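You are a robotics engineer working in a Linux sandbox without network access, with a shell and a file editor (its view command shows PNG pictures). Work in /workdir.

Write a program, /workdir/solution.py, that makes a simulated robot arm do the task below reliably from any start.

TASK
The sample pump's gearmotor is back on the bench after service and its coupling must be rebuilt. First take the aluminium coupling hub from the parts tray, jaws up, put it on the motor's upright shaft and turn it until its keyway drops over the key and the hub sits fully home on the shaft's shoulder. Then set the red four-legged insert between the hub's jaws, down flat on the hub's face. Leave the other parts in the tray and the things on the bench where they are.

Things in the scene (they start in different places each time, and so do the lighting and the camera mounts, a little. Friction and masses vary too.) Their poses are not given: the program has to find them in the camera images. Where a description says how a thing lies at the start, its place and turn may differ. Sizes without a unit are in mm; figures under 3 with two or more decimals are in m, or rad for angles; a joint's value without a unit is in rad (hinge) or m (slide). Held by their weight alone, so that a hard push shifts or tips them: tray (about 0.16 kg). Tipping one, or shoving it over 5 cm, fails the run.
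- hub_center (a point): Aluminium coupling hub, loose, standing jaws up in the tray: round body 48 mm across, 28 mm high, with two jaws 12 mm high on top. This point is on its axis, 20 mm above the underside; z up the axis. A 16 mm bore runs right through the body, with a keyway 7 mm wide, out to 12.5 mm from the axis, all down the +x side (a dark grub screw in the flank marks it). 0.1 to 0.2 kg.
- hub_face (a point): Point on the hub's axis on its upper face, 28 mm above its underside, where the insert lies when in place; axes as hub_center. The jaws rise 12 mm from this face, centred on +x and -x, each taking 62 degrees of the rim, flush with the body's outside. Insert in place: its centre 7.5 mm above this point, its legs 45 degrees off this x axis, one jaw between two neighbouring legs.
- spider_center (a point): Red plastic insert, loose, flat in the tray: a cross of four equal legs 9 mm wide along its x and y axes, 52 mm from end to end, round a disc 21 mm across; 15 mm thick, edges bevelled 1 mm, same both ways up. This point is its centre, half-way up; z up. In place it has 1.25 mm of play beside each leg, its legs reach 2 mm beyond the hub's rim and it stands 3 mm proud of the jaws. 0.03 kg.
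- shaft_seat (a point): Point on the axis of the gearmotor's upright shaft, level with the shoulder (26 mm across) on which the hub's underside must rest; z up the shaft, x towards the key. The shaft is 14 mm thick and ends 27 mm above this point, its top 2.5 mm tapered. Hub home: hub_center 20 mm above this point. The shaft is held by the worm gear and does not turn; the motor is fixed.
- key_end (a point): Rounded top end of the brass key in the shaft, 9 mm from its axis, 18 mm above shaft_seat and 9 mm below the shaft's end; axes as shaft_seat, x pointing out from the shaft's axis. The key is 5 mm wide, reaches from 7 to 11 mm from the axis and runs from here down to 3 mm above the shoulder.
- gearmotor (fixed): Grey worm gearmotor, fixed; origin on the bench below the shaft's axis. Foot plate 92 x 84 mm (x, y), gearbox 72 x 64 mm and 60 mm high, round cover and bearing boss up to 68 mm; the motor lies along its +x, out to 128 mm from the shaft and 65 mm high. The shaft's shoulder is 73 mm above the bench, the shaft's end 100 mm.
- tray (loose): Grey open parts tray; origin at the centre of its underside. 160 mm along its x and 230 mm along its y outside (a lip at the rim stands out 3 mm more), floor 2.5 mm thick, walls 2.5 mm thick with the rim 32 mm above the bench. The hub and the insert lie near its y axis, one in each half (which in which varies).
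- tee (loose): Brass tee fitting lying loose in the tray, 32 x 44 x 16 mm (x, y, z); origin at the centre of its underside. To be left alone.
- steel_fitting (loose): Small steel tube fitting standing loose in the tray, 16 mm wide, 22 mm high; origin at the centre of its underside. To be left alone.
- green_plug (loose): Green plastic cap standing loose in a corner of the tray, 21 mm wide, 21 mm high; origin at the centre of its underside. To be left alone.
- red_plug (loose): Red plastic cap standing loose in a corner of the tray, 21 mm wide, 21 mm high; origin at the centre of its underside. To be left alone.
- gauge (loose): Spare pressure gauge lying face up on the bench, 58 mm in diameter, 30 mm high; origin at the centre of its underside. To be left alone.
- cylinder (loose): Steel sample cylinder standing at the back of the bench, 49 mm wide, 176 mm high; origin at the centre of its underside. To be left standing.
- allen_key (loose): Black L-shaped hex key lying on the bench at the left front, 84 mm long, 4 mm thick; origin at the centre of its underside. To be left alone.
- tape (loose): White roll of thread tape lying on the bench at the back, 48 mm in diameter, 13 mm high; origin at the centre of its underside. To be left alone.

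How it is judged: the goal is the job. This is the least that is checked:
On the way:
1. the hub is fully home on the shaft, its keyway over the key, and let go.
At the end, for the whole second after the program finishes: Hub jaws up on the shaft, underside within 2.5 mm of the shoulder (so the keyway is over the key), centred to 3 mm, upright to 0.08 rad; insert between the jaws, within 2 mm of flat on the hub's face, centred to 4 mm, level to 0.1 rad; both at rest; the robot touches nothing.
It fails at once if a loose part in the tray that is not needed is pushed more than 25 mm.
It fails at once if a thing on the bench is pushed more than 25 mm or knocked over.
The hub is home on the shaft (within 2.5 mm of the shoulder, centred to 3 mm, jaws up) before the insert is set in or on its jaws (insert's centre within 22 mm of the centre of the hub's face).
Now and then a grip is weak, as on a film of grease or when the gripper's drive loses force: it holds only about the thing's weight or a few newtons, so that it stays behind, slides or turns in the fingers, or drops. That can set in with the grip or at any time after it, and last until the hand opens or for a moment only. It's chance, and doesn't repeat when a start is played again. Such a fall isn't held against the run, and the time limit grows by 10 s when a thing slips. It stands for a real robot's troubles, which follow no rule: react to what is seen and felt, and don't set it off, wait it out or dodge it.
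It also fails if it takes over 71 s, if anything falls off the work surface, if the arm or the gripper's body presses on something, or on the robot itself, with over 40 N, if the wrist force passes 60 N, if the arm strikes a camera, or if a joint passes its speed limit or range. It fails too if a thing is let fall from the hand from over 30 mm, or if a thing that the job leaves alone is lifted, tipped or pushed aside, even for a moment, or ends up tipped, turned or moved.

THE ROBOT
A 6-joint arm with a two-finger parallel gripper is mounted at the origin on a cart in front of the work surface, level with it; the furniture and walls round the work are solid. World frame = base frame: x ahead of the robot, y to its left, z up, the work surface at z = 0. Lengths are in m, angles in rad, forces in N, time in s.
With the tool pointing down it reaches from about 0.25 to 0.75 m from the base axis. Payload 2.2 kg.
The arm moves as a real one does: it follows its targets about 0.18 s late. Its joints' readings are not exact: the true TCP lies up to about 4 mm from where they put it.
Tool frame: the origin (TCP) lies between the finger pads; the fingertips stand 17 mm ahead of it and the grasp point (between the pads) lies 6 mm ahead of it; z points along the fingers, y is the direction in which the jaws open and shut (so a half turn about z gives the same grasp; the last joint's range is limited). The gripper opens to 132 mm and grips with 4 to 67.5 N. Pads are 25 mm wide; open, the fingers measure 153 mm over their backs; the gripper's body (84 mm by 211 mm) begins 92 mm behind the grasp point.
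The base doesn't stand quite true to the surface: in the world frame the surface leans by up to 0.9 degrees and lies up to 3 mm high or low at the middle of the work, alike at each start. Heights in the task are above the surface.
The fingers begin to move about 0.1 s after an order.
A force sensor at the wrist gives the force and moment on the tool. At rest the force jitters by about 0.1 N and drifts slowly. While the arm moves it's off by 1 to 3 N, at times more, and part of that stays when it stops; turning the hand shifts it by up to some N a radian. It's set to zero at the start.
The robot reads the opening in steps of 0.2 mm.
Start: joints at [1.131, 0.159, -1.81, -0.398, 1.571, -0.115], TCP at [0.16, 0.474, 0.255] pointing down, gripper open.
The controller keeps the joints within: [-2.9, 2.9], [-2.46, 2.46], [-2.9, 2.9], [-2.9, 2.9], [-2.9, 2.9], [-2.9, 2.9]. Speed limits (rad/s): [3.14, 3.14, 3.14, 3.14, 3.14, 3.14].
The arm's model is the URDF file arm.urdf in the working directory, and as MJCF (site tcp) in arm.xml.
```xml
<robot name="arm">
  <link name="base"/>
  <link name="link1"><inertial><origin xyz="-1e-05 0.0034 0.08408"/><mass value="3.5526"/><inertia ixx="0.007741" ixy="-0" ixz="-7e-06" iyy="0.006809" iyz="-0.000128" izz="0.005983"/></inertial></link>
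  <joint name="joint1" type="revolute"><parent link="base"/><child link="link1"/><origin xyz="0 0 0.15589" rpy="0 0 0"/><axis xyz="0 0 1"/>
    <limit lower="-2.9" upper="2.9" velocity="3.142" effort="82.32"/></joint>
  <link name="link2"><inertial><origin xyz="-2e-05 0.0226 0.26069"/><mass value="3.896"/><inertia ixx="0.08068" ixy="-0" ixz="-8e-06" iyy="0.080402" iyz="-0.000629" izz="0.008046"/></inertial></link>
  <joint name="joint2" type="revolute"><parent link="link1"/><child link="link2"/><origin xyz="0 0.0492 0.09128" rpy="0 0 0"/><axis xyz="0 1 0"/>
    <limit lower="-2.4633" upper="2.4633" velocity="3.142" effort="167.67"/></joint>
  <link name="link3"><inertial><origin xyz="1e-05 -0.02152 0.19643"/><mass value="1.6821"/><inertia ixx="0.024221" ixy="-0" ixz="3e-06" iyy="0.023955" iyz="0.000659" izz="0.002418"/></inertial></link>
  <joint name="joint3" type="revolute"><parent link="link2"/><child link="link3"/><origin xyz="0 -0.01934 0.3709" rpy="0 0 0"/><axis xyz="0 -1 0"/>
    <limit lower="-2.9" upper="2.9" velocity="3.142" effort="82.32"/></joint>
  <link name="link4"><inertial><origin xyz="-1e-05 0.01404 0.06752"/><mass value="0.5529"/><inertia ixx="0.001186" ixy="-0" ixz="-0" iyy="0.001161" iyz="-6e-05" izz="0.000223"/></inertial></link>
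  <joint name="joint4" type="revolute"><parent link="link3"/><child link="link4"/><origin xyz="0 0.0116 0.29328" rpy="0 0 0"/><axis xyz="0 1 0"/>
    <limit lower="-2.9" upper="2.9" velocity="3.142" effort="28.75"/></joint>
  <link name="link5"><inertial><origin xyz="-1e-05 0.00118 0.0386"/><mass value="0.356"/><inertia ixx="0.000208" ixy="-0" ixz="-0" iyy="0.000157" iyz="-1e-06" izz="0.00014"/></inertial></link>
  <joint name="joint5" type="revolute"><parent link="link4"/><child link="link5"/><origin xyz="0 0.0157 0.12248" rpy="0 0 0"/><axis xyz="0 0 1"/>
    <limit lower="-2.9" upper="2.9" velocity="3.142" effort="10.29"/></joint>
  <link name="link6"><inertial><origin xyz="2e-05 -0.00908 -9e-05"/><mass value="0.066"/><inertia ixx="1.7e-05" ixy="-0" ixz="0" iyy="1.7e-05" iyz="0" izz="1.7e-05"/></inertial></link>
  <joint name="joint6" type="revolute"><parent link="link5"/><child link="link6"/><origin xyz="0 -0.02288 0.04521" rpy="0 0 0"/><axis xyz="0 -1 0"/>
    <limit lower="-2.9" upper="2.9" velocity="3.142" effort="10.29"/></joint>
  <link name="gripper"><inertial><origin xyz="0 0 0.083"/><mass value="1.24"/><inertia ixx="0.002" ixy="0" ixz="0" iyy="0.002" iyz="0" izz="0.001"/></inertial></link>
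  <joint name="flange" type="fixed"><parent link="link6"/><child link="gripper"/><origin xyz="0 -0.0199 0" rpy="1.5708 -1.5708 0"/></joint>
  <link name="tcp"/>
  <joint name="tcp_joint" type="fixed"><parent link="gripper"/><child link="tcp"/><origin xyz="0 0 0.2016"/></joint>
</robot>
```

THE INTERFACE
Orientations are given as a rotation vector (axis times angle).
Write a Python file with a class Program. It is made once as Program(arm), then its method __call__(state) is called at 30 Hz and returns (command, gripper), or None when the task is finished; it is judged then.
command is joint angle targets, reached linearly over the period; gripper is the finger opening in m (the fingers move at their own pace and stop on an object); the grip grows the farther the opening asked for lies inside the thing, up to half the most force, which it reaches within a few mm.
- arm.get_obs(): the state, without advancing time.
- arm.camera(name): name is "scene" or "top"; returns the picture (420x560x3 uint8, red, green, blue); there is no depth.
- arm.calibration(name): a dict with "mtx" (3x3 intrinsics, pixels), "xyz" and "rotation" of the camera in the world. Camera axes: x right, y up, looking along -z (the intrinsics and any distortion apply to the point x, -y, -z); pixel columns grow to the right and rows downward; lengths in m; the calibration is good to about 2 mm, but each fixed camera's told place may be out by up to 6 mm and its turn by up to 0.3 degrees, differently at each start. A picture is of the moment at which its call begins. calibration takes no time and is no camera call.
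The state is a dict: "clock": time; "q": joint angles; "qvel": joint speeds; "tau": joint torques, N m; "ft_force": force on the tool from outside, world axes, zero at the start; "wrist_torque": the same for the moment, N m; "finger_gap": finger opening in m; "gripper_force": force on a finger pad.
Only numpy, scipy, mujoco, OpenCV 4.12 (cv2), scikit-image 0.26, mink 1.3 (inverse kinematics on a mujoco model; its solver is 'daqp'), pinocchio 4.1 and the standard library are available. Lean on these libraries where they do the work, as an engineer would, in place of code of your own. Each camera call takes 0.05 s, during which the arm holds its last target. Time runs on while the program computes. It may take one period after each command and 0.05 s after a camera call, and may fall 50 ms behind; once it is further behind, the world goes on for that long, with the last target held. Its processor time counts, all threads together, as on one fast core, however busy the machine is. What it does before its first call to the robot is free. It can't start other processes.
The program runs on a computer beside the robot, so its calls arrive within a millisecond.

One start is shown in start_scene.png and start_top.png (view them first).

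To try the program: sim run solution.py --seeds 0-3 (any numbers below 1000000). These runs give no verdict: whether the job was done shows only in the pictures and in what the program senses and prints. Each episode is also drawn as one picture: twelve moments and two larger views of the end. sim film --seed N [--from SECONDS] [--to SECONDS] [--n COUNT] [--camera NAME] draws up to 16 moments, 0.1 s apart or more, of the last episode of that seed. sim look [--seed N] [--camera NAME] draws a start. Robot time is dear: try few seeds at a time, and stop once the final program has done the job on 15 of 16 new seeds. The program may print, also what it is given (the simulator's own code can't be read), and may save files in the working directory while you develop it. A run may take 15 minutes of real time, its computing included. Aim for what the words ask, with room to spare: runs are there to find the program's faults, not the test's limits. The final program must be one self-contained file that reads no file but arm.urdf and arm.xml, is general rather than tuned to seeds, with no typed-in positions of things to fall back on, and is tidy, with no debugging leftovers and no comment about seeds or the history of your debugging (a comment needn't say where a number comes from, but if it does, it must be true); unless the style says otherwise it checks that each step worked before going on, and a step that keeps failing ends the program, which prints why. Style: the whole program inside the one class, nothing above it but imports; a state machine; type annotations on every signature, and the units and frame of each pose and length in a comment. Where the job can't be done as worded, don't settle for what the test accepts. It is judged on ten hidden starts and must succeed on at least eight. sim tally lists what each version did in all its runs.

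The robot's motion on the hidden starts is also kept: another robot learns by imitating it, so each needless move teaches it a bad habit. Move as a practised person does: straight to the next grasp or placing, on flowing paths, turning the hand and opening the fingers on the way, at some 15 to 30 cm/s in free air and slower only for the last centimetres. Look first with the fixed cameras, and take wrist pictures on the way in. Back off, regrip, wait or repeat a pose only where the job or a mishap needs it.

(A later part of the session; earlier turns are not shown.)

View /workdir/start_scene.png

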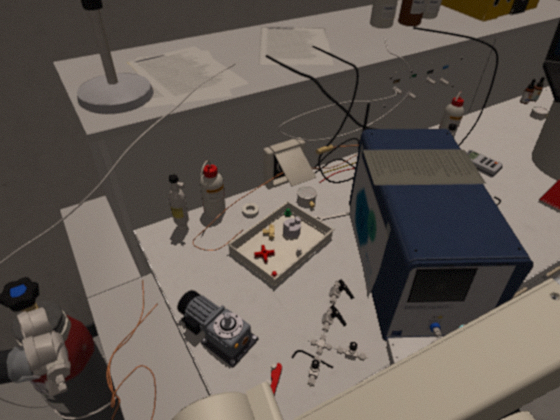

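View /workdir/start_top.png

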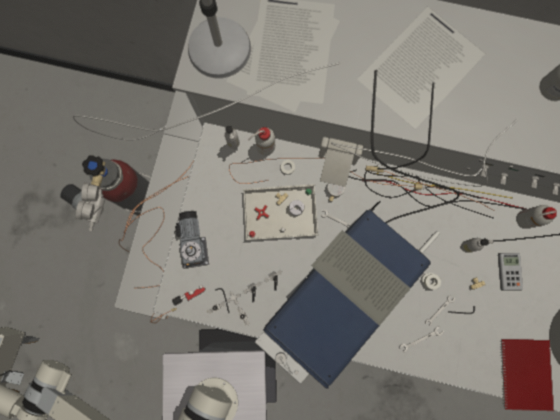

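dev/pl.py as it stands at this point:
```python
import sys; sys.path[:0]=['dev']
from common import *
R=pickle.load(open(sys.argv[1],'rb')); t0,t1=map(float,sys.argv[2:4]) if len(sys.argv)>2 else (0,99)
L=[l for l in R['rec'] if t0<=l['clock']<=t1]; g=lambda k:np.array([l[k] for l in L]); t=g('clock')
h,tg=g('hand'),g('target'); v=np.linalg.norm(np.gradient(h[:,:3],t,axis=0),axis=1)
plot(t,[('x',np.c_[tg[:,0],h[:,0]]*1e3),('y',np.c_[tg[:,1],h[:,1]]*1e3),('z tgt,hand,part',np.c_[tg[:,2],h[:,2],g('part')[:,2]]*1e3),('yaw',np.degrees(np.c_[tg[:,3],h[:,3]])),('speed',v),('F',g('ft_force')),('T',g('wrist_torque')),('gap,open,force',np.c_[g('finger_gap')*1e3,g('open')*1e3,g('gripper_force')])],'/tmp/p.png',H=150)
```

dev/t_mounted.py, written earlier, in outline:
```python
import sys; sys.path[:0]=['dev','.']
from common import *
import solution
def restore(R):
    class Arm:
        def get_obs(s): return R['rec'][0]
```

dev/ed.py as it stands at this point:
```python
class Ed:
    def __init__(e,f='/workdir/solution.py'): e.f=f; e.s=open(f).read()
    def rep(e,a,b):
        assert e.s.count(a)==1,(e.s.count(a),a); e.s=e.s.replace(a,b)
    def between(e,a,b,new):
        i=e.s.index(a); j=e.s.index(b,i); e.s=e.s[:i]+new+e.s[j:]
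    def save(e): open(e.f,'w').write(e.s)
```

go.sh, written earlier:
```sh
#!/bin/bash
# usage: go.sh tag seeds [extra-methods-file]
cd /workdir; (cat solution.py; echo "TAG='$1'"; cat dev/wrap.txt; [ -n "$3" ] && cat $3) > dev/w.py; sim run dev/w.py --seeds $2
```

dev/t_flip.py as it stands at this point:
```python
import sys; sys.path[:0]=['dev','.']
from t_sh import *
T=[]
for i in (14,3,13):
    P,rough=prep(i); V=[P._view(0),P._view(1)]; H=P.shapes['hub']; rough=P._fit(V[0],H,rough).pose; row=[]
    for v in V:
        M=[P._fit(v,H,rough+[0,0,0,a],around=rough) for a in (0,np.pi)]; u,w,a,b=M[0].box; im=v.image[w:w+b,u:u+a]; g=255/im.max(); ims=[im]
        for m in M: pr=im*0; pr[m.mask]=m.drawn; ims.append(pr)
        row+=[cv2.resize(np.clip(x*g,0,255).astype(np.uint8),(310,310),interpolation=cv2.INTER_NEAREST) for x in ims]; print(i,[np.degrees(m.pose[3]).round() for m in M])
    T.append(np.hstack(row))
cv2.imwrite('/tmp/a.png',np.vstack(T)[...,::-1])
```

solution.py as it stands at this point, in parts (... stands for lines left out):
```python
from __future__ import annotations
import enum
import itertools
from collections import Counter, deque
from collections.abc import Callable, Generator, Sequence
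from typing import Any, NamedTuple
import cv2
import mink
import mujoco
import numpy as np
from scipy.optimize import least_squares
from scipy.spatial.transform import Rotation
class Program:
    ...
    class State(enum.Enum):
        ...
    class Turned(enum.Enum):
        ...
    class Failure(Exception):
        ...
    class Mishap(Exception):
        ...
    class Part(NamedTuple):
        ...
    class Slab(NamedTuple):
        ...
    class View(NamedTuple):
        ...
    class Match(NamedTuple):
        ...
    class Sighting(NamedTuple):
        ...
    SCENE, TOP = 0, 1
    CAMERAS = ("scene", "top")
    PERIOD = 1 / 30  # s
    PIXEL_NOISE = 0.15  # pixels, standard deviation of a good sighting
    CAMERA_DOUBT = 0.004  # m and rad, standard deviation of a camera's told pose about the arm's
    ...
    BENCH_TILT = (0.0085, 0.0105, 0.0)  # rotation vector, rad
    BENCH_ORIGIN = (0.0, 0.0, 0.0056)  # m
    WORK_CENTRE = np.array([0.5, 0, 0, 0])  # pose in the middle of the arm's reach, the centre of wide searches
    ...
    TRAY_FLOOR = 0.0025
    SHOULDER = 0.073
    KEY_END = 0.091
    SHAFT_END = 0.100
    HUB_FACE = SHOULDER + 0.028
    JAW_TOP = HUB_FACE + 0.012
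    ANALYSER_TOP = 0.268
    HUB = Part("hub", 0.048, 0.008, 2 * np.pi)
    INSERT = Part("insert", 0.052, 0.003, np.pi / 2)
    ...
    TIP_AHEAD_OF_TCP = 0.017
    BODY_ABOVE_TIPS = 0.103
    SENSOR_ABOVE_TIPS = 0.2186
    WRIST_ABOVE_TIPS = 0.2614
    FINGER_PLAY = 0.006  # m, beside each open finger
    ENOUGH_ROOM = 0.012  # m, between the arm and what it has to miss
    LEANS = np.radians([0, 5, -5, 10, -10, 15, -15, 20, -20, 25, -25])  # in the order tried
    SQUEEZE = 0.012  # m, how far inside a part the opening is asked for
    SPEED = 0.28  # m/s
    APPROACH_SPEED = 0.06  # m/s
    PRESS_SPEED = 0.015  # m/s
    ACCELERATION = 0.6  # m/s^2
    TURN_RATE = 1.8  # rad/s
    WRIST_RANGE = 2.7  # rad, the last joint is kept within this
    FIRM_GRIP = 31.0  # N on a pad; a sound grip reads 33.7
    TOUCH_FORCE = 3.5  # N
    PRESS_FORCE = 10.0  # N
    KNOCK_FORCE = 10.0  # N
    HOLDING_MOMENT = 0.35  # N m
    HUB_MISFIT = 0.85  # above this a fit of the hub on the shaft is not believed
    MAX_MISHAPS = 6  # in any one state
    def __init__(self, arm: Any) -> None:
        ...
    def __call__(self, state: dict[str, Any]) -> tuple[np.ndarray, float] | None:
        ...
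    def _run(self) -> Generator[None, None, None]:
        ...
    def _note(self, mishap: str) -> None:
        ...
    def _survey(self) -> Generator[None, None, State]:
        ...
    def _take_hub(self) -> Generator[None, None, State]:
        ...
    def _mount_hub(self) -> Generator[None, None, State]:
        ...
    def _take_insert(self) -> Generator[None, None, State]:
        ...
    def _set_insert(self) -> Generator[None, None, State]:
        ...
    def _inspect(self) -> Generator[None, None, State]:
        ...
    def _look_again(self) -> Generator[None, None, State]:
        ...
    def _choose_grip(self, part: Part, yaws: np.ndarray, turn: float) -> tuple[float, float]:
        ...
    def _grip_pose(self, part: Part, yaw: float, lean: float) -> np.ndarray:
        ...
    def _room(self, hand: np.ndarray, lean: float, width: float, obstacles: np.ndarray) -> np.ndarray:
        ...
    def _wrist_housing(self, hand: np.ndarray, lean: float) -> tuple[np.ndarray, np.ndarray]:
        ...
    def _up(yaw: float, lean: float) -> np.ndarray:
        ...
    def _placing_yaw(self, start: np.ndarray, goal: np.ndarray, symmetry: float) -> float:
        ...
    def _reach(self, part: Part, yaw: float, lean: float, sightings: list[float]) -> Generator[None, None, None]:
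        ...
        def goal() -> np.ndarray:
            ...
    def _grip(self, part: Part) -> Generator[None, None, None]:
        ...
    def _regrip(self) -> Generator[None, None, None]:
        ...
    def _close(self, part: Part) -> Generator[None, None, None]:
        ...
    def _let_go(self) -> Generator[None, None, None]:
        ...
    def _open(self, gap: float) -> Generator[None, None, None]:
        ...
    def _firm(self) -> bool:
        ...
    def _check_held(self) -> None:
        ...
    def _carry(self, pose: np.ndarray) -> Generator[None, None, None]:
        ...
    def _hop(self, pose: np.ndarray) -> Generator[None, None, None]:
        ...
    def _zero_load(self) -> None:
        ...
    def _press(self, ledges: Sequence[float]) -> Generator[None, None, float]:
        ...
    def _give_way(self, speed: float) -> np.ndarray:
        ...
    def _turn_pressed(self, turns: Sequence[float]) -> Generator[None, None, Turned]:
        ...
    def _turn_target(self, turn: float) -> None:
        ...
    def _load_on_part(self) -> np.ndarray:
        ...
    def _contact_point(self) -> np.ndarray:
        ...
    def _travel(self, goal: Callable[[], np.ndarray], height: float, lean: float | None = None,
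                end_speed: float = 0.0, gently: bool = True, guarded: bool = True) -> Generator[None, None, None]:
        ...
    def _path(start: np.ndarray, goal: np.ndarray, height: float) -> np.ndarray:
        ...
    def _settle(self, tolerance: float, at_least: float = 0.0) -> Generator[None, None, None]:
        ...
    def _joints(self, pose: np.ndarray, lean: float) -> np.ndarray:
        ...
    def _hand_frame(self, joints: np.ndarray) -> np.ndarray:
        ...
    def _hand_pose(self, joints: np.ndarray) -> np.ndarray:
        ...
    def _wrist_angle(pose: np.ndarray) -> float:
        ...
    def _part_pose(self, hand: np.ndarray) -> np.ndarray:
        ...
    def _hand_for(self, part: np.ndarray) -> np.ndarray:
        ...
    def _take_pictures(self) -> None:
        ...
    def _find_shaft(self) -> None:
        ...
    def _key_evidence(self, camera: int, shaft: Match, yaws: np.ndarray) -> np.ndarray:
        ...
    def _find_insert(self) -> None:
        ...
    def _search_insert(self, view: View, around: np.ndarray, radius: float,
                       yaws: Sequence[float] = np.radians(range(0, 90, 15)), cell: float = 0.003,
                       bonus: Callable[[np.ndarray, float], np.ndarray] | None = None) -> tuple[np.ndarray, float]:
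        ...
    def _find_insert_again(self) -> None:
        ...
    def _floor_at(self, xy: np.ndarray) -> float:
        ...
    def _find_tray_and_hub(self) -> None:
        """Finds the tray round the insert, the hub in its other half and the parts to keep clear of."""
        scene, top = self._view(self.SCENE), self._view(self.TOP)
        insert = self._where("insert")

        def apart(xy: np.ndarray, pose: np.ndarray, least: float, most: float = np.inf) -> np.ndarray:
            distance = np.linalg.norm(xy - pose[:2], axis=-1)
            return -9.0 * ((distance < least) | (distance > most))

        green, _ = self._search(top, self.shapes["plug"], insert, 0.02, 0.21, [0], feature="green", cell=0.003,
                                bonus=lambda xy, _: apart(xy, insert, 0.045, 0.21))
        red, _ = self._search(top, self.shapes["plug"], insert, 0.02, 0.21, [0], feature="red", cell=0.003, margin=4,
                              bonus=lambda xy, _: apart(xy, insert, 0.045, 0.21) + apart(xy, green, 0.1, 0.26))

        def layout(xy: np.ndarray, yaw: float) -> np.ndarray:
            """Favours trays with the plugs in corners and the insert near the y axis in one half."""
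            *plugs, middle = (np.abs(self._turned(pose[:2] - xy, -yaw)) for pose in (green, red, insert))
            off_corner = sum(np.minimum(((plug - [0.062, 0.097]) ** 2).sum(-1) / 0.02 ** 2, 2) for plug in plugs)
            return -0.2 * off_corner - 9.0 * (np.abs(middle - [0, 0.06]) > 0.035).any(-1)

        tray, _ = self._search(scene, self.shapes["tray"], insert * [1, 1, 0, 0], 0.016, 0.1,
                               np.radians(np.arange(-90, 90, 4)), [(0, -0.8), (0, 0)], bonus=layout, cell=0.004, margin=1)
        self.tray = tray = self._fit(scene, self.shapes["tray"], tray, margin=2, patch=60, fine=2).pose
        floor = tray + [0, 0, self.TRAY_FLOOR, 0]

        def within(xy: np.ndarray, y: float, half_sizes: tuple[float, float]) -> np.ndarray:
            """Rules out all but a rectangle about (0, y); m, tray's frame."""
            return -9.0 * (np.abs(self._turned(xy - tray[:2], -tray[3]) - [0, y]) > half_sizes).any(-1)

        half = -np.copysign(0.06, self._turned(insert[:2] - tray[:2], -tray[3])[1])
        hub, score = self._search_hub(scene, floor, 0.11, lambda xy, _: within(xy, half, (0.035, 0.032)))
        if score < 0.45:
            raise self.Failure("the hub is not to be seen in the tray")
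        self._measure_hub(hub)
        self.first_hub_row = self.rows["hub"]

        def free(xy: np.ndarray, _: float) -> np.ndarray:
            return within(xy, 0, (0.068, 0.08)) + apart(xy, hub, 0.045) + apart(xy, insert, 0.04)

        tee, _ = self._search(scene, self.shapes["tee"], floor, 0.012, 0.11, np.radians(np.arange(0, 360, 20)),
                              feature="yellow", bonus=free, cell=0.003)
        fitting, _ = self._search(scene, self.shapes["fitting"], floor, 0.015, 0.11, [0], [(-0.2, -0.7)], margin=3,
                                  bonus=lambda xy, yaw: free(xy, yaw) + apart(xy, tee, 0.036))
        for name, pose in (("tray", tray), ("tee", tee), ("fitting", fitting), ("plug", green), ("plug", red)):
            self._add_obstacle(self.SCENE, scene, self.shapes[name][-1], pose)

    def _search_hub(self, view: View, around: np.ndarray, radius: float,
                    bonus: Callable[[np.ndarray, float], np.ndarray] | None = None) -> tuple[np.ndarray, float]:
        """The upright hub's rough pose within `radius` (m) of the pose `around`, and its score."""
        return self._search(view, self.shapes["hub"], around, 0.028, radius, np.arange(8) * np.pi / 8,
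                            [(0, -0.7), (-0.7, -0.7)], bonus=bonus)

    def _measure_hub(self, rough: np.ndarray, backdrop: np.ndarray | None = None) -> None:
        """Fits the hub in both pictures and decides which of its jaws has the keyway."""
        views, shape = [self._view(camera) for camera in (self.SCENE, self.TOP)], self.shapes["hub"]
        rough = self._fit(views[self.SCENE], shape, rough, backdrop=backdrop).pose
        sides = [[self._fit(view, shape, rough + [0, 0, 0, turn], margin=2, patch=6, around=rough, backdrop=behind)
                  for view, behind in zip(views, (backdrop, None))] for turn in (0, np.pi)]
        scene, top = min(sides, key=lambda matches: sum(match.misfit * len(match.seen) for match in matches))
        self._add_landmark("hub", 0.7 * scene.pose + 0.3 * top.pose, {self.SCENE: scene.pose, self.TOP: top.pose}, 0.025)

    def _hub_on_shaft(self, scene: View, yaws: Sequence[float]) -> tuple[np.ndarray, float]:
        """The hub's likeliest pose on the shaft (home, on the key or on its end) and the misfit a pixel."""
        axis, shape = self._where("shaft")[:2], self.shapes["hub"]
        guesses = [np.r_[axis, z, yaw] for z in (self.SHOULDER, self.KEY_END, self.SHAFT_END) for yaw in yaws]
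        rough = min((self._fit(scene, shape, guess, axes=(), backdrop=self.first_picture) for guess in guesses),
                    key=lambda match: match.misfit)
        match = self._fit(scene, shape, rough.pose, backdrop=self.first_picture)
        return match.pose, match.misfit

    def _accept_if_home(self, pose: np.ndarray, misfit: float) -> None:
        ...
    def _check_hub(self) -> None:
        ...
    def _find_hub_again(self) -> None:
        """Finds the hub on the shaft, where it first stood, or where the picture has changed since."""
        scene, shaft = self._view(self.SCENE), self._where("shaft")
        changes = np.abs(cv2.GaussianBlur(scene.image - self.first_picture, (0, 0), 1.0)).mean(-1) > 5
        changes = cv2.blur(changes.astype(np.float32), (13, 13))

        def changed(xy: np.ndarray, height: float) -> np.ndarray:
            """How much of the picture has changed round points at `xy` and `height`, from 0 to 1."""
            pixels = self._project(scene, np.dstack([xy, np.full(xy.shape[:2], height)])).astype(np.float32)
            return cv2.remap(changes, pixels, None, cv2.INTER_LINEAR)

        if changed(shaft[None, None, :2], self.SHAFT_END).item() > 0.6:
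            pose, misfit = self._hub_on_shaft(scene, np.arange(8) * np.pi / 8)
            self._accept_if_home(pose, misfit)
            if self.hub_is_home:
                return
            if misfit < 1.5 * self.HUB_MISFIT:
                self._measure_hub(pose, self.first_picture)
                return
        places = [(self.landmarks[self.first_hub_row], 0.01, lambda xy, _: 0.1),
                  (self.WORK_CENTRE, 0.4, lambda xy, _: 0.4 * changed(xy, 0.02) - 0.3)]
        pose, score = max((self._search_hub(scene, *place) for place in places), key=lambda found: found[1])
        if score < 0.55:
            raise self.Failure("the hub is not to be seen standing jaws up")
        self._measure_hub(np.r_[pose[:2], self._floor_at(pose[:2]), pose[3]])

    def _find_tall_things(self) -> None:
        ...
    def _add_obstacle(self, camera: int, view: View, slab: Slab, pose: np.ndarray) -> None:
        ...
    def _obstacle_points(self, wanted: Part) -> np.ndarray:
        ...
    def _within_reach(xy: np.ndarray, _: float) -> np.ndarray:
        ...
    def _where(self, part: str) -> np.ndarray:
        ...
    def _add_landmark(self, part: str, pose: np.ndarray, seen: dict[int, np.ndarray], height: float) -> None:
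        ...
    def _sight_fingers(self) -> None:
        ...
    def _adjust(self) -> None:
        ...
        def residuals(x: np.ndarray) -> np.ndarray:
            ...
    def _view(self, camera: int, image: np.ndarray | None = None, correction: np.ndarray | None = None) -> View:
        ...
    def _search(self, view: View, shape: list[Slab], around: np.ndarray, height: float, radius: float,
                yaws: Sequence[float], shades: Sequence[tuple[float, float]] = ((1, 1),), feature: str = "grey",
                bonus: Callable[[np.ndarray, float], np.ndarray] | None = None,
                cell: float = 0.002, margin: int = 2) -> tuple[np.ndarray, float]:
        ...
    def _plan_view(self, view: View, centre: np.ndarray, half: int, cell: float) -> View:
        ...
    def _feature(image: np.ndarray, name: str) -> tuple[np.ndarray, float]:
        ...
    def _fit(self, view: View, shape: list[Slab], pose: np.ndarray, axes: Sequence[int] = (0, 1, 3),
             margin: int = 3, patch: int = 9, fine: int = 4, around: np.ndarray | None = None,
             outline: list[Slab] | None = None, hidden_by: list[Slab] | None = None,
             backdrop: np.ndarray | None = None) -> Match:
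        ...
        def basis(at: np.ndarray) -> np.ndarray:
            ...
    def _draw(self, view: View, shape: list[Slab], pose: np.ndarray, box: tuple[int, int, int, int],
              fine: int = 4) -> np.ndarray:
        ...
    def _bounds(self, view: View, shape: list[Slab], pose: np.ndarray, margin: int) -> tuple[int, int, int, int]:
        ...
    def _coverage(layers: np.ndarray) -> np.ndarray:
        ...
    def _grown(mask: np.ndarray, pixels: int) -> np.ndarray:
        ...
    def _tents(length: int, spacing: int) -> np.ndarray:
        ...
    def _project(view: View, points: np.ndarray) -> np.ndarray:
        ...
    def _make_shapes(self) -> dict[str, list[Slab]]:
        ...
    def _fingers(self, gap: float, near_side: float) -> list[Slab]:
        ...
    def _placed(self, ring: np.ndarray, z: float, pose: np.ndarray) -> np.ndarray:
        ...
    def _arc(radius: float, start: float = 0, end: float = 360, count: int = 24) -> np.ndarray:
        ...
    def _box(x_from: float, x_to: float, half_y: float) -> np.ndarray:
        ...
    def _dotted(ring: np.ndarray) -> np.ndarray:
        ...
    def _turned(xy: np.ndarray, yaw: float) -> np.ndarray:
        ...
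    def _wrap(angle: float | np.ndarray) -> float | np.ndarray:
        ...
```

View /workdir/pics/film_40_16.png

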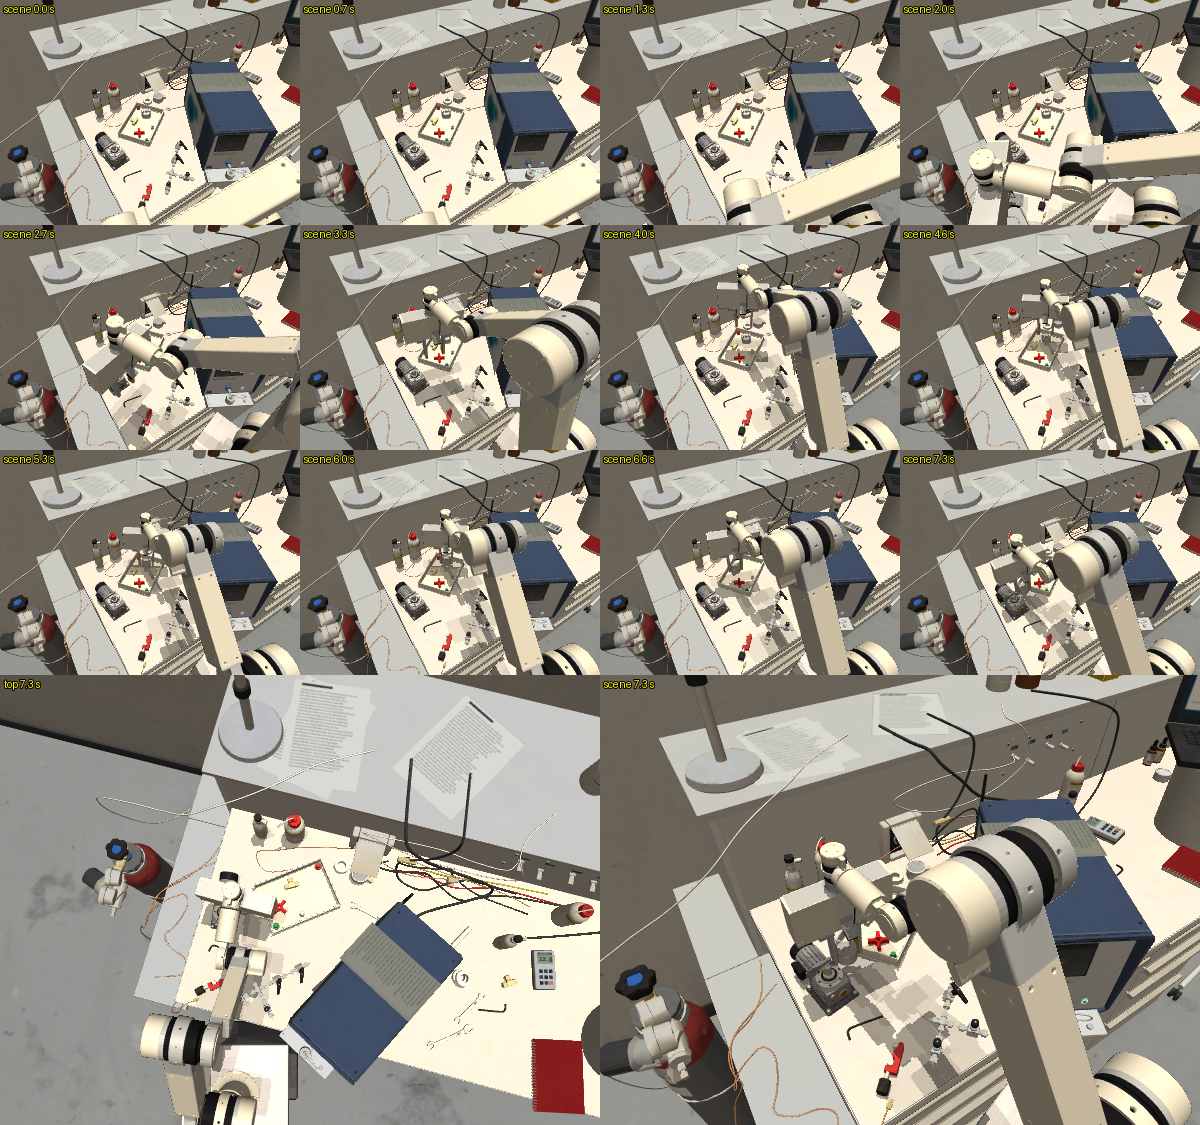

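```bash
cd /workdir && python - <<'EOF'
s=open('dev/f1.txt').read()
s=s.replace("a=s.tray[:2]; d=shaft[:2]-a; d/=np.hypot(*d); spot=a+d*0.175","a=s.hand[:2]; d=s.tray[:2]-a; d/=np.hypot(*d); spot=a+d*0.022")
s=s.replace("np.r_[spot,0.012,s.target[3]*0+s.g0[3]+0.6],0.09,guarded=False","np.r_[spot,s.g0[2]+.001,s.g0[3]+0.4],0.035")
open('dev/f1.txt','w').write(s)
EOF
dev/go.sh f 16 dev/f1.txt
```

```text
seed 16: ran (50.4 s, 1.38 s of it while the program computed)
  peaks (forces smoothed over 0.04 s; joint_speed as a share of its limit): {'wrist_N': 16.56, 'joint_speed': 0.54}
  printed:
    data/run_f_0.08365.pkl
      hub search [ 0.634 -0.248  0.002  0.785] 0.85
      grip hub [-50.   0.] [ 0.637 -0.246  0.002]
      7.3 sag 0.0
      left at [ 0.62472763 -0.2269419 ]
    8.8 s: MOUNT_HUB: the hub slipped out of the fingers
      hub search [ 0.625 -0.236  0.002  0.785] 0.57
      hub search [ 0.626 -0.226  0.     1.571] 0.86
      grip hub [-70.   0.] [ 0.625 -0.227  0.002]
    17.9 s: MOUNT_HUB: the grip weakens at the lift
      17.9 sag 23.3
      24.5 stall z=90.3 dxy=[ 1.5 -0.6] dyaw=68.8 load=[-1.52 -3.45  9.67  0.05 -0.02 -0.01] e=-0.1
      grip insert [-40.   0.] [ 0.57  -0.132  0.002]
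      hub seen z=91 [-4.5 -1.9] yaw 1.6 misfit 1.22
    28.1 s: TAKE_INSERT: the hub was neither felt nor seen to go home
      hub seen z=91 [-3.7 -2.1] yaw -18.7 misfit 1.09
      grip hub [0. 0.] [0.54  0.036 0.091]
    36.1 s: MOUNT_HUB: the hand ran into something
      41.7 stall z=71.7 dxy=[0.1 0.4] dyaw=0.0 load=[-2.86 -0.12  9.31 -0.04  0.03  0.  ] e=-0.5
      grip insert [-40.   0.] [ 0.57  -0.131  0.002]
      hub seen z=73 [ 0.7 -1.2] yaw 10.3 misfit 0.65
      47.9 stall z=100.9 dxy=[ 0. -0.] dyaw=-45.0 load=[-4.18 -0.23  6.76  0.08  0.05  0.01] e=-0.1
      inspect [1.4 0.7] 0.93
    49.0 s: the hub is home and the insert lies in its jaws
seed 16 drawn, picture: /workdir/pics/film_41_16.png
1 run
```

View /workdir/pics/film_41_16.png

```bash
cd /workdir && python dev/pl.py data/run_f_0.08365.pkl 31 43 && python - <<'EOF'
import sys; sys.path[:0]=['dev','.']
from t_mounted import *
R=pickle.load(open('data/run_f_0.08365.pkl','rb')); P=restore(R); ax=P._where('shaft'); print(R['lm'],R['rows'])
T=[]
for n,o,im,c in R['shots']:
    if o['clock']<25: continue
    v=P._view(int(n=='top')); u,w=P._project(v,ax[:3]+[0,0,.105]).round().astype(int); H=30
    x=cv2.resize(im[w-H:w+H,u-H:u+H],(300,300),interpolation=cv2.INTER_CUBIC); cv2.putText(x,'%s %.1f'%(n,o['clock']),(3,15),0,.5,(255,255,0)); T.append(x)
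T+=[T[0]*0]*(-len(T)%6); cv2.imwrite('/tmp/a.png',np.vstack([np.hstack(T[i:i+6]) for i in range(0,len(T),6)])[...,::-1])
EOF
```

View /tmp/p.png

View /tmp/a.png

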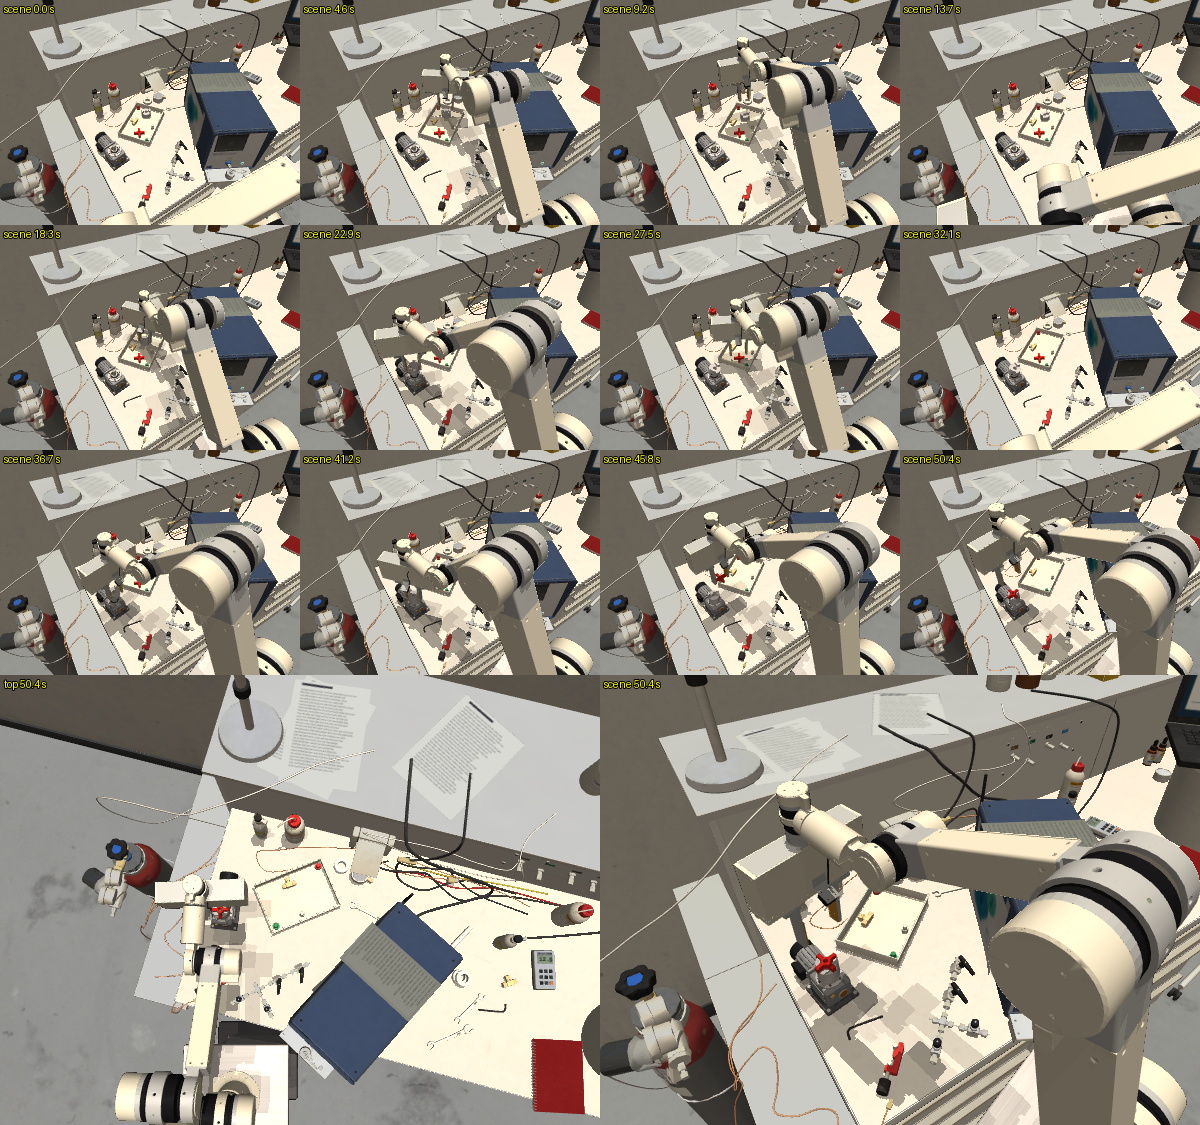

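```text
[[ 0.55  0.04  0.    0.7 ]
 [ 0.57 -0.13  0.    0.87]
 [ 0.63 -0.25  0.   -2.26]
 [ 0.62 -0.23  0.   -1.85]
 [ 0.57 -0.13  0.    0.87]
 [ 0.54  0.04  0.09  1.82]
 [ 0.57 -0.13  0.    0.87]] {'shaft': 0, 'insert': 6, 'hub': 5}
```

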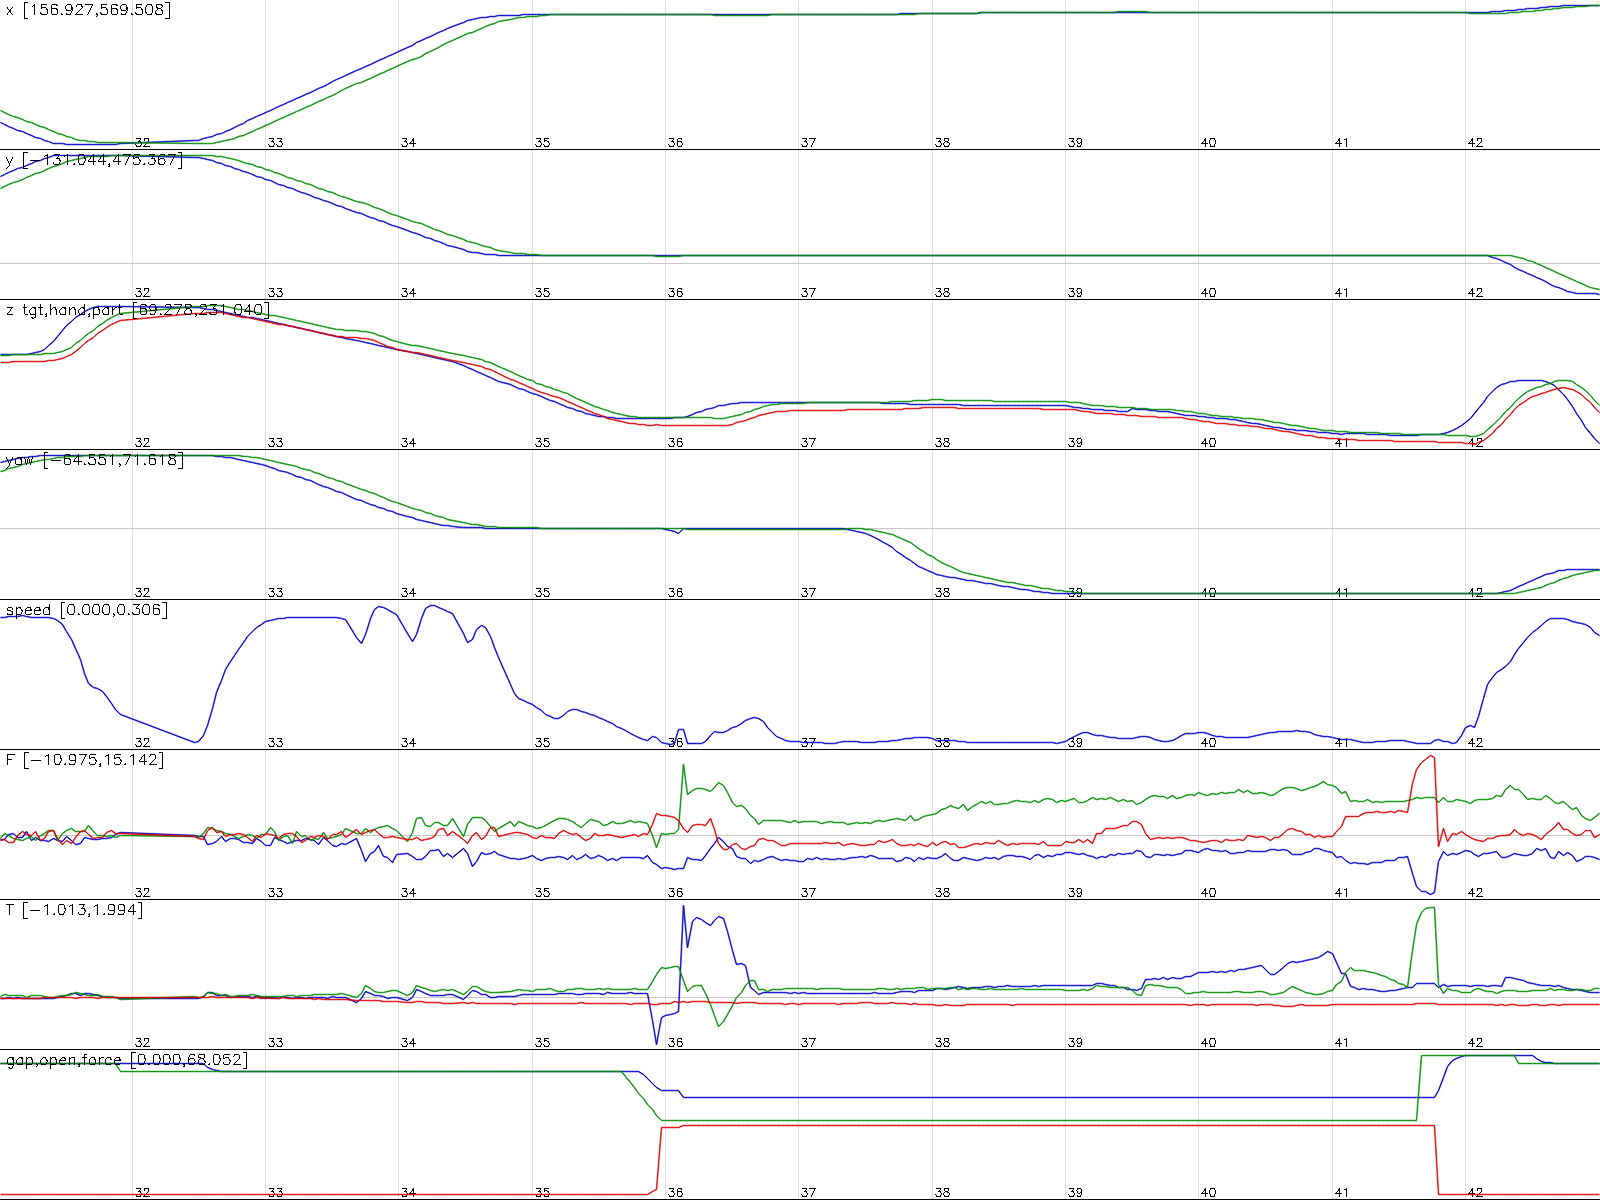

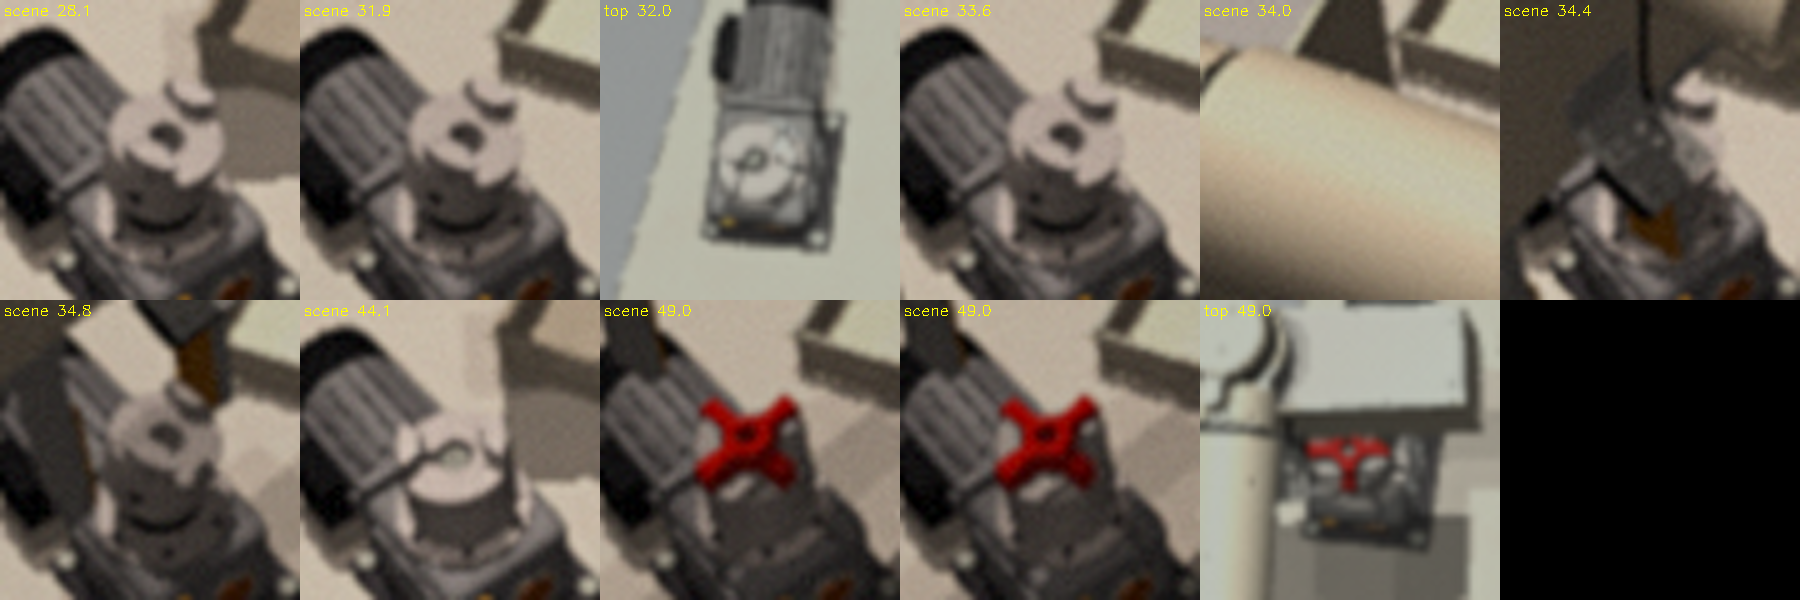

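```bash
cd /workdir && cat > /tmp/e.py <<'EOF'
import sys; sys.path.insert(0,'dev')
from ed import Ed
e=Ed()
e.between("    def _measure_hub(","    def _hub_on_shaft(",'''    def _fit_hub(self, rough: np.ndarray, backdrop: np.ndarray | None = None) -> tuple[np.ndarray, dict[int, np.ndarray]]:
        """The hub's pose, with its keyway's side decided, and that pose as each camera sees it."""
        views, shape = [self._view(camera) for camera in (self.SCENE, self.TOP)], self.shapes["hub"]
        rough = self._fit(views[self.SCENE], shape, rough, backdrop=backdrop).pose
        sides = [[self._fit(view, shape, rough + [0, 0, 0, turn], margin=2, patch=6, around=rough, backdrop=behind)
                  for view, behind in zip(views, (backdrop, None))] for turn in (0, np.pi)]
        scene, top = min(sides, key=lambda matches: sum(match.misfit * len(match.seen) for match in matches))
        return 0.7 * scene.pose + 0.3 * top.pose, {self.SCENE: scene.pose, self.TOP: top.pose}

''')
e.rep("""        self._measure_hub(hub)
""","""        self._add_landmark("hub", *self._fit_hub(hub), 0.025)
""")
e.rep("""            if misfit < 1.5 * self.HUB_MISFIT:
                self._measure_hub(pose, self.first_picture)
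                return
""","""            if misfit < 2 * self.HUB_MISFIT:  # it hangs aslant on the key, so only its yaw is taken
                yaw = self._fit_hub(pose, self.first_picture)[0][3]
                self._add_landmark("hub", np.r_[shaft[:2], self.KEY_END, yaw], {}, 0.025)
                return
""")
e.rep("""        self._measure_hub(np.r_[pose[:2], self._floor_at(pose[:2]), pose[3]])""",
"""        pose[2] = self._floor_at(pose[:2])
        self._add_landmark("hub", *self._fit_hub(pose), 0.025)""")
e.save()
EOF
python /tmp/e.py
cat > dev/f2.txt <<'EOF'
    n_set=0
    def _mount_hub(s):
        yield from super()._mount_hub()
        s.hub_is_home=False; s.mounted=np.array([0,0,s.SHOULDER,0])
        raise s.Mishap('(injected) hub lost over the shaft')
    def _set_insert(s):
        s.n_set+=1
        if s.n_set==1:   # leave it on the jaws
            yield from s._carry(np.r_[s.mounted[:2],s.JAW_TOP+0.005,s.mounted[3]+0.2])
            yield from s._press((s.JAW_TOP,s.HUB_FACE))
            yield from s._let_go()
            return s.State.INSPECT
        if s.n_set==2:   # offer it 2.5 mm and 9 degrees off
            s.held+=[0.0018,0.0018,0,0.16]
        return (yield from super()._set_insert())
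    def _turn_pressed(s,t):
        r=yield from super()._turn_pressed(t); print('  %.1f turned'%s.obs['clock'],r); return r
    def _search_insert(s,*a,**k):
        r=super()._search_insert(*a,**k)
        if a[2]>.1: print('  insert search',r[0].round(3),round(r[1],2))
        return r
EOF
dev/go.sh g 17 dev/f2.txt
```

```text
seed 17: ran (37.08 s, 0.92 s of it while the program computed)
  peaks (forces smoothed over 0.04 s; joint_speed as a share of its limit): {'wrist_N': 14.34, 'joint_speed': 0.54}
  printed:
    data/run_g_0.09509.pkl
      insert search [ 0.56  -0.252  0.002  1.309] 0.83
      grip hub [-70.   0.] [ 0.557 -0.128  0.002]
      9.8 stall z=96.9 dxy=[ 0.3 -0.2] dyaw=-0.0 load=[-1.73 -5.97 10.11 -0.18  0.08 -0.02] e=-0.4
    9.8 s: MOUNT_HUB: the bore missed the shaft
      12.7 stall z=73.0 dxy=[ 0.3 -3.4] dyaw=0.4 load=[-1.25  0.83  3.27 -0.15 -0.08  0.  ] e=-0.4
    12.9 s: MOUNT_HUB: (injected) hub lost over the shaft
      hub seen z=73 [ 0.9 -0.6] yaw 10.6 misfit 0.51
      insert search [ 0.557 -0.255  0.04   1.309] 0.8
      grip insert [-11.  10.] [ 0.561 -0.258  0.002]
      hub seen z=73 [ 0.9 -0.6] yaw -0.2 misfit 0.53
      24.3 stall z=113.1 dxy=[ 0.1 -0. ] dyaw=11.5 load=[-2.32  0.47  8.83 -0.05  0.05  0.  ] e=-0.1
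      inspect [  0.  -11.9] 0.45
    25.3 s: INSPECT: the insert is not seen to lie in the jaws
      insert search [0.545 0.    0.04  0.262] 0.83
      grip insert [-69.   0.] [ 0.534 -0.009  0.112]
      34.6 stall z=100.1 dxy=[-0.3 -0.2] dyaw=-45.0 load=[-1.31  0.53  4.92 -0.13  0.03 -0.02] e=1.7
      inspect [-0.7  0. ] 0.79
    35.6 s: the hub is home and the insert lies in its jaws
seed 17 drawn, picture: /workdir/pics/film_42_17.png
1 run
```

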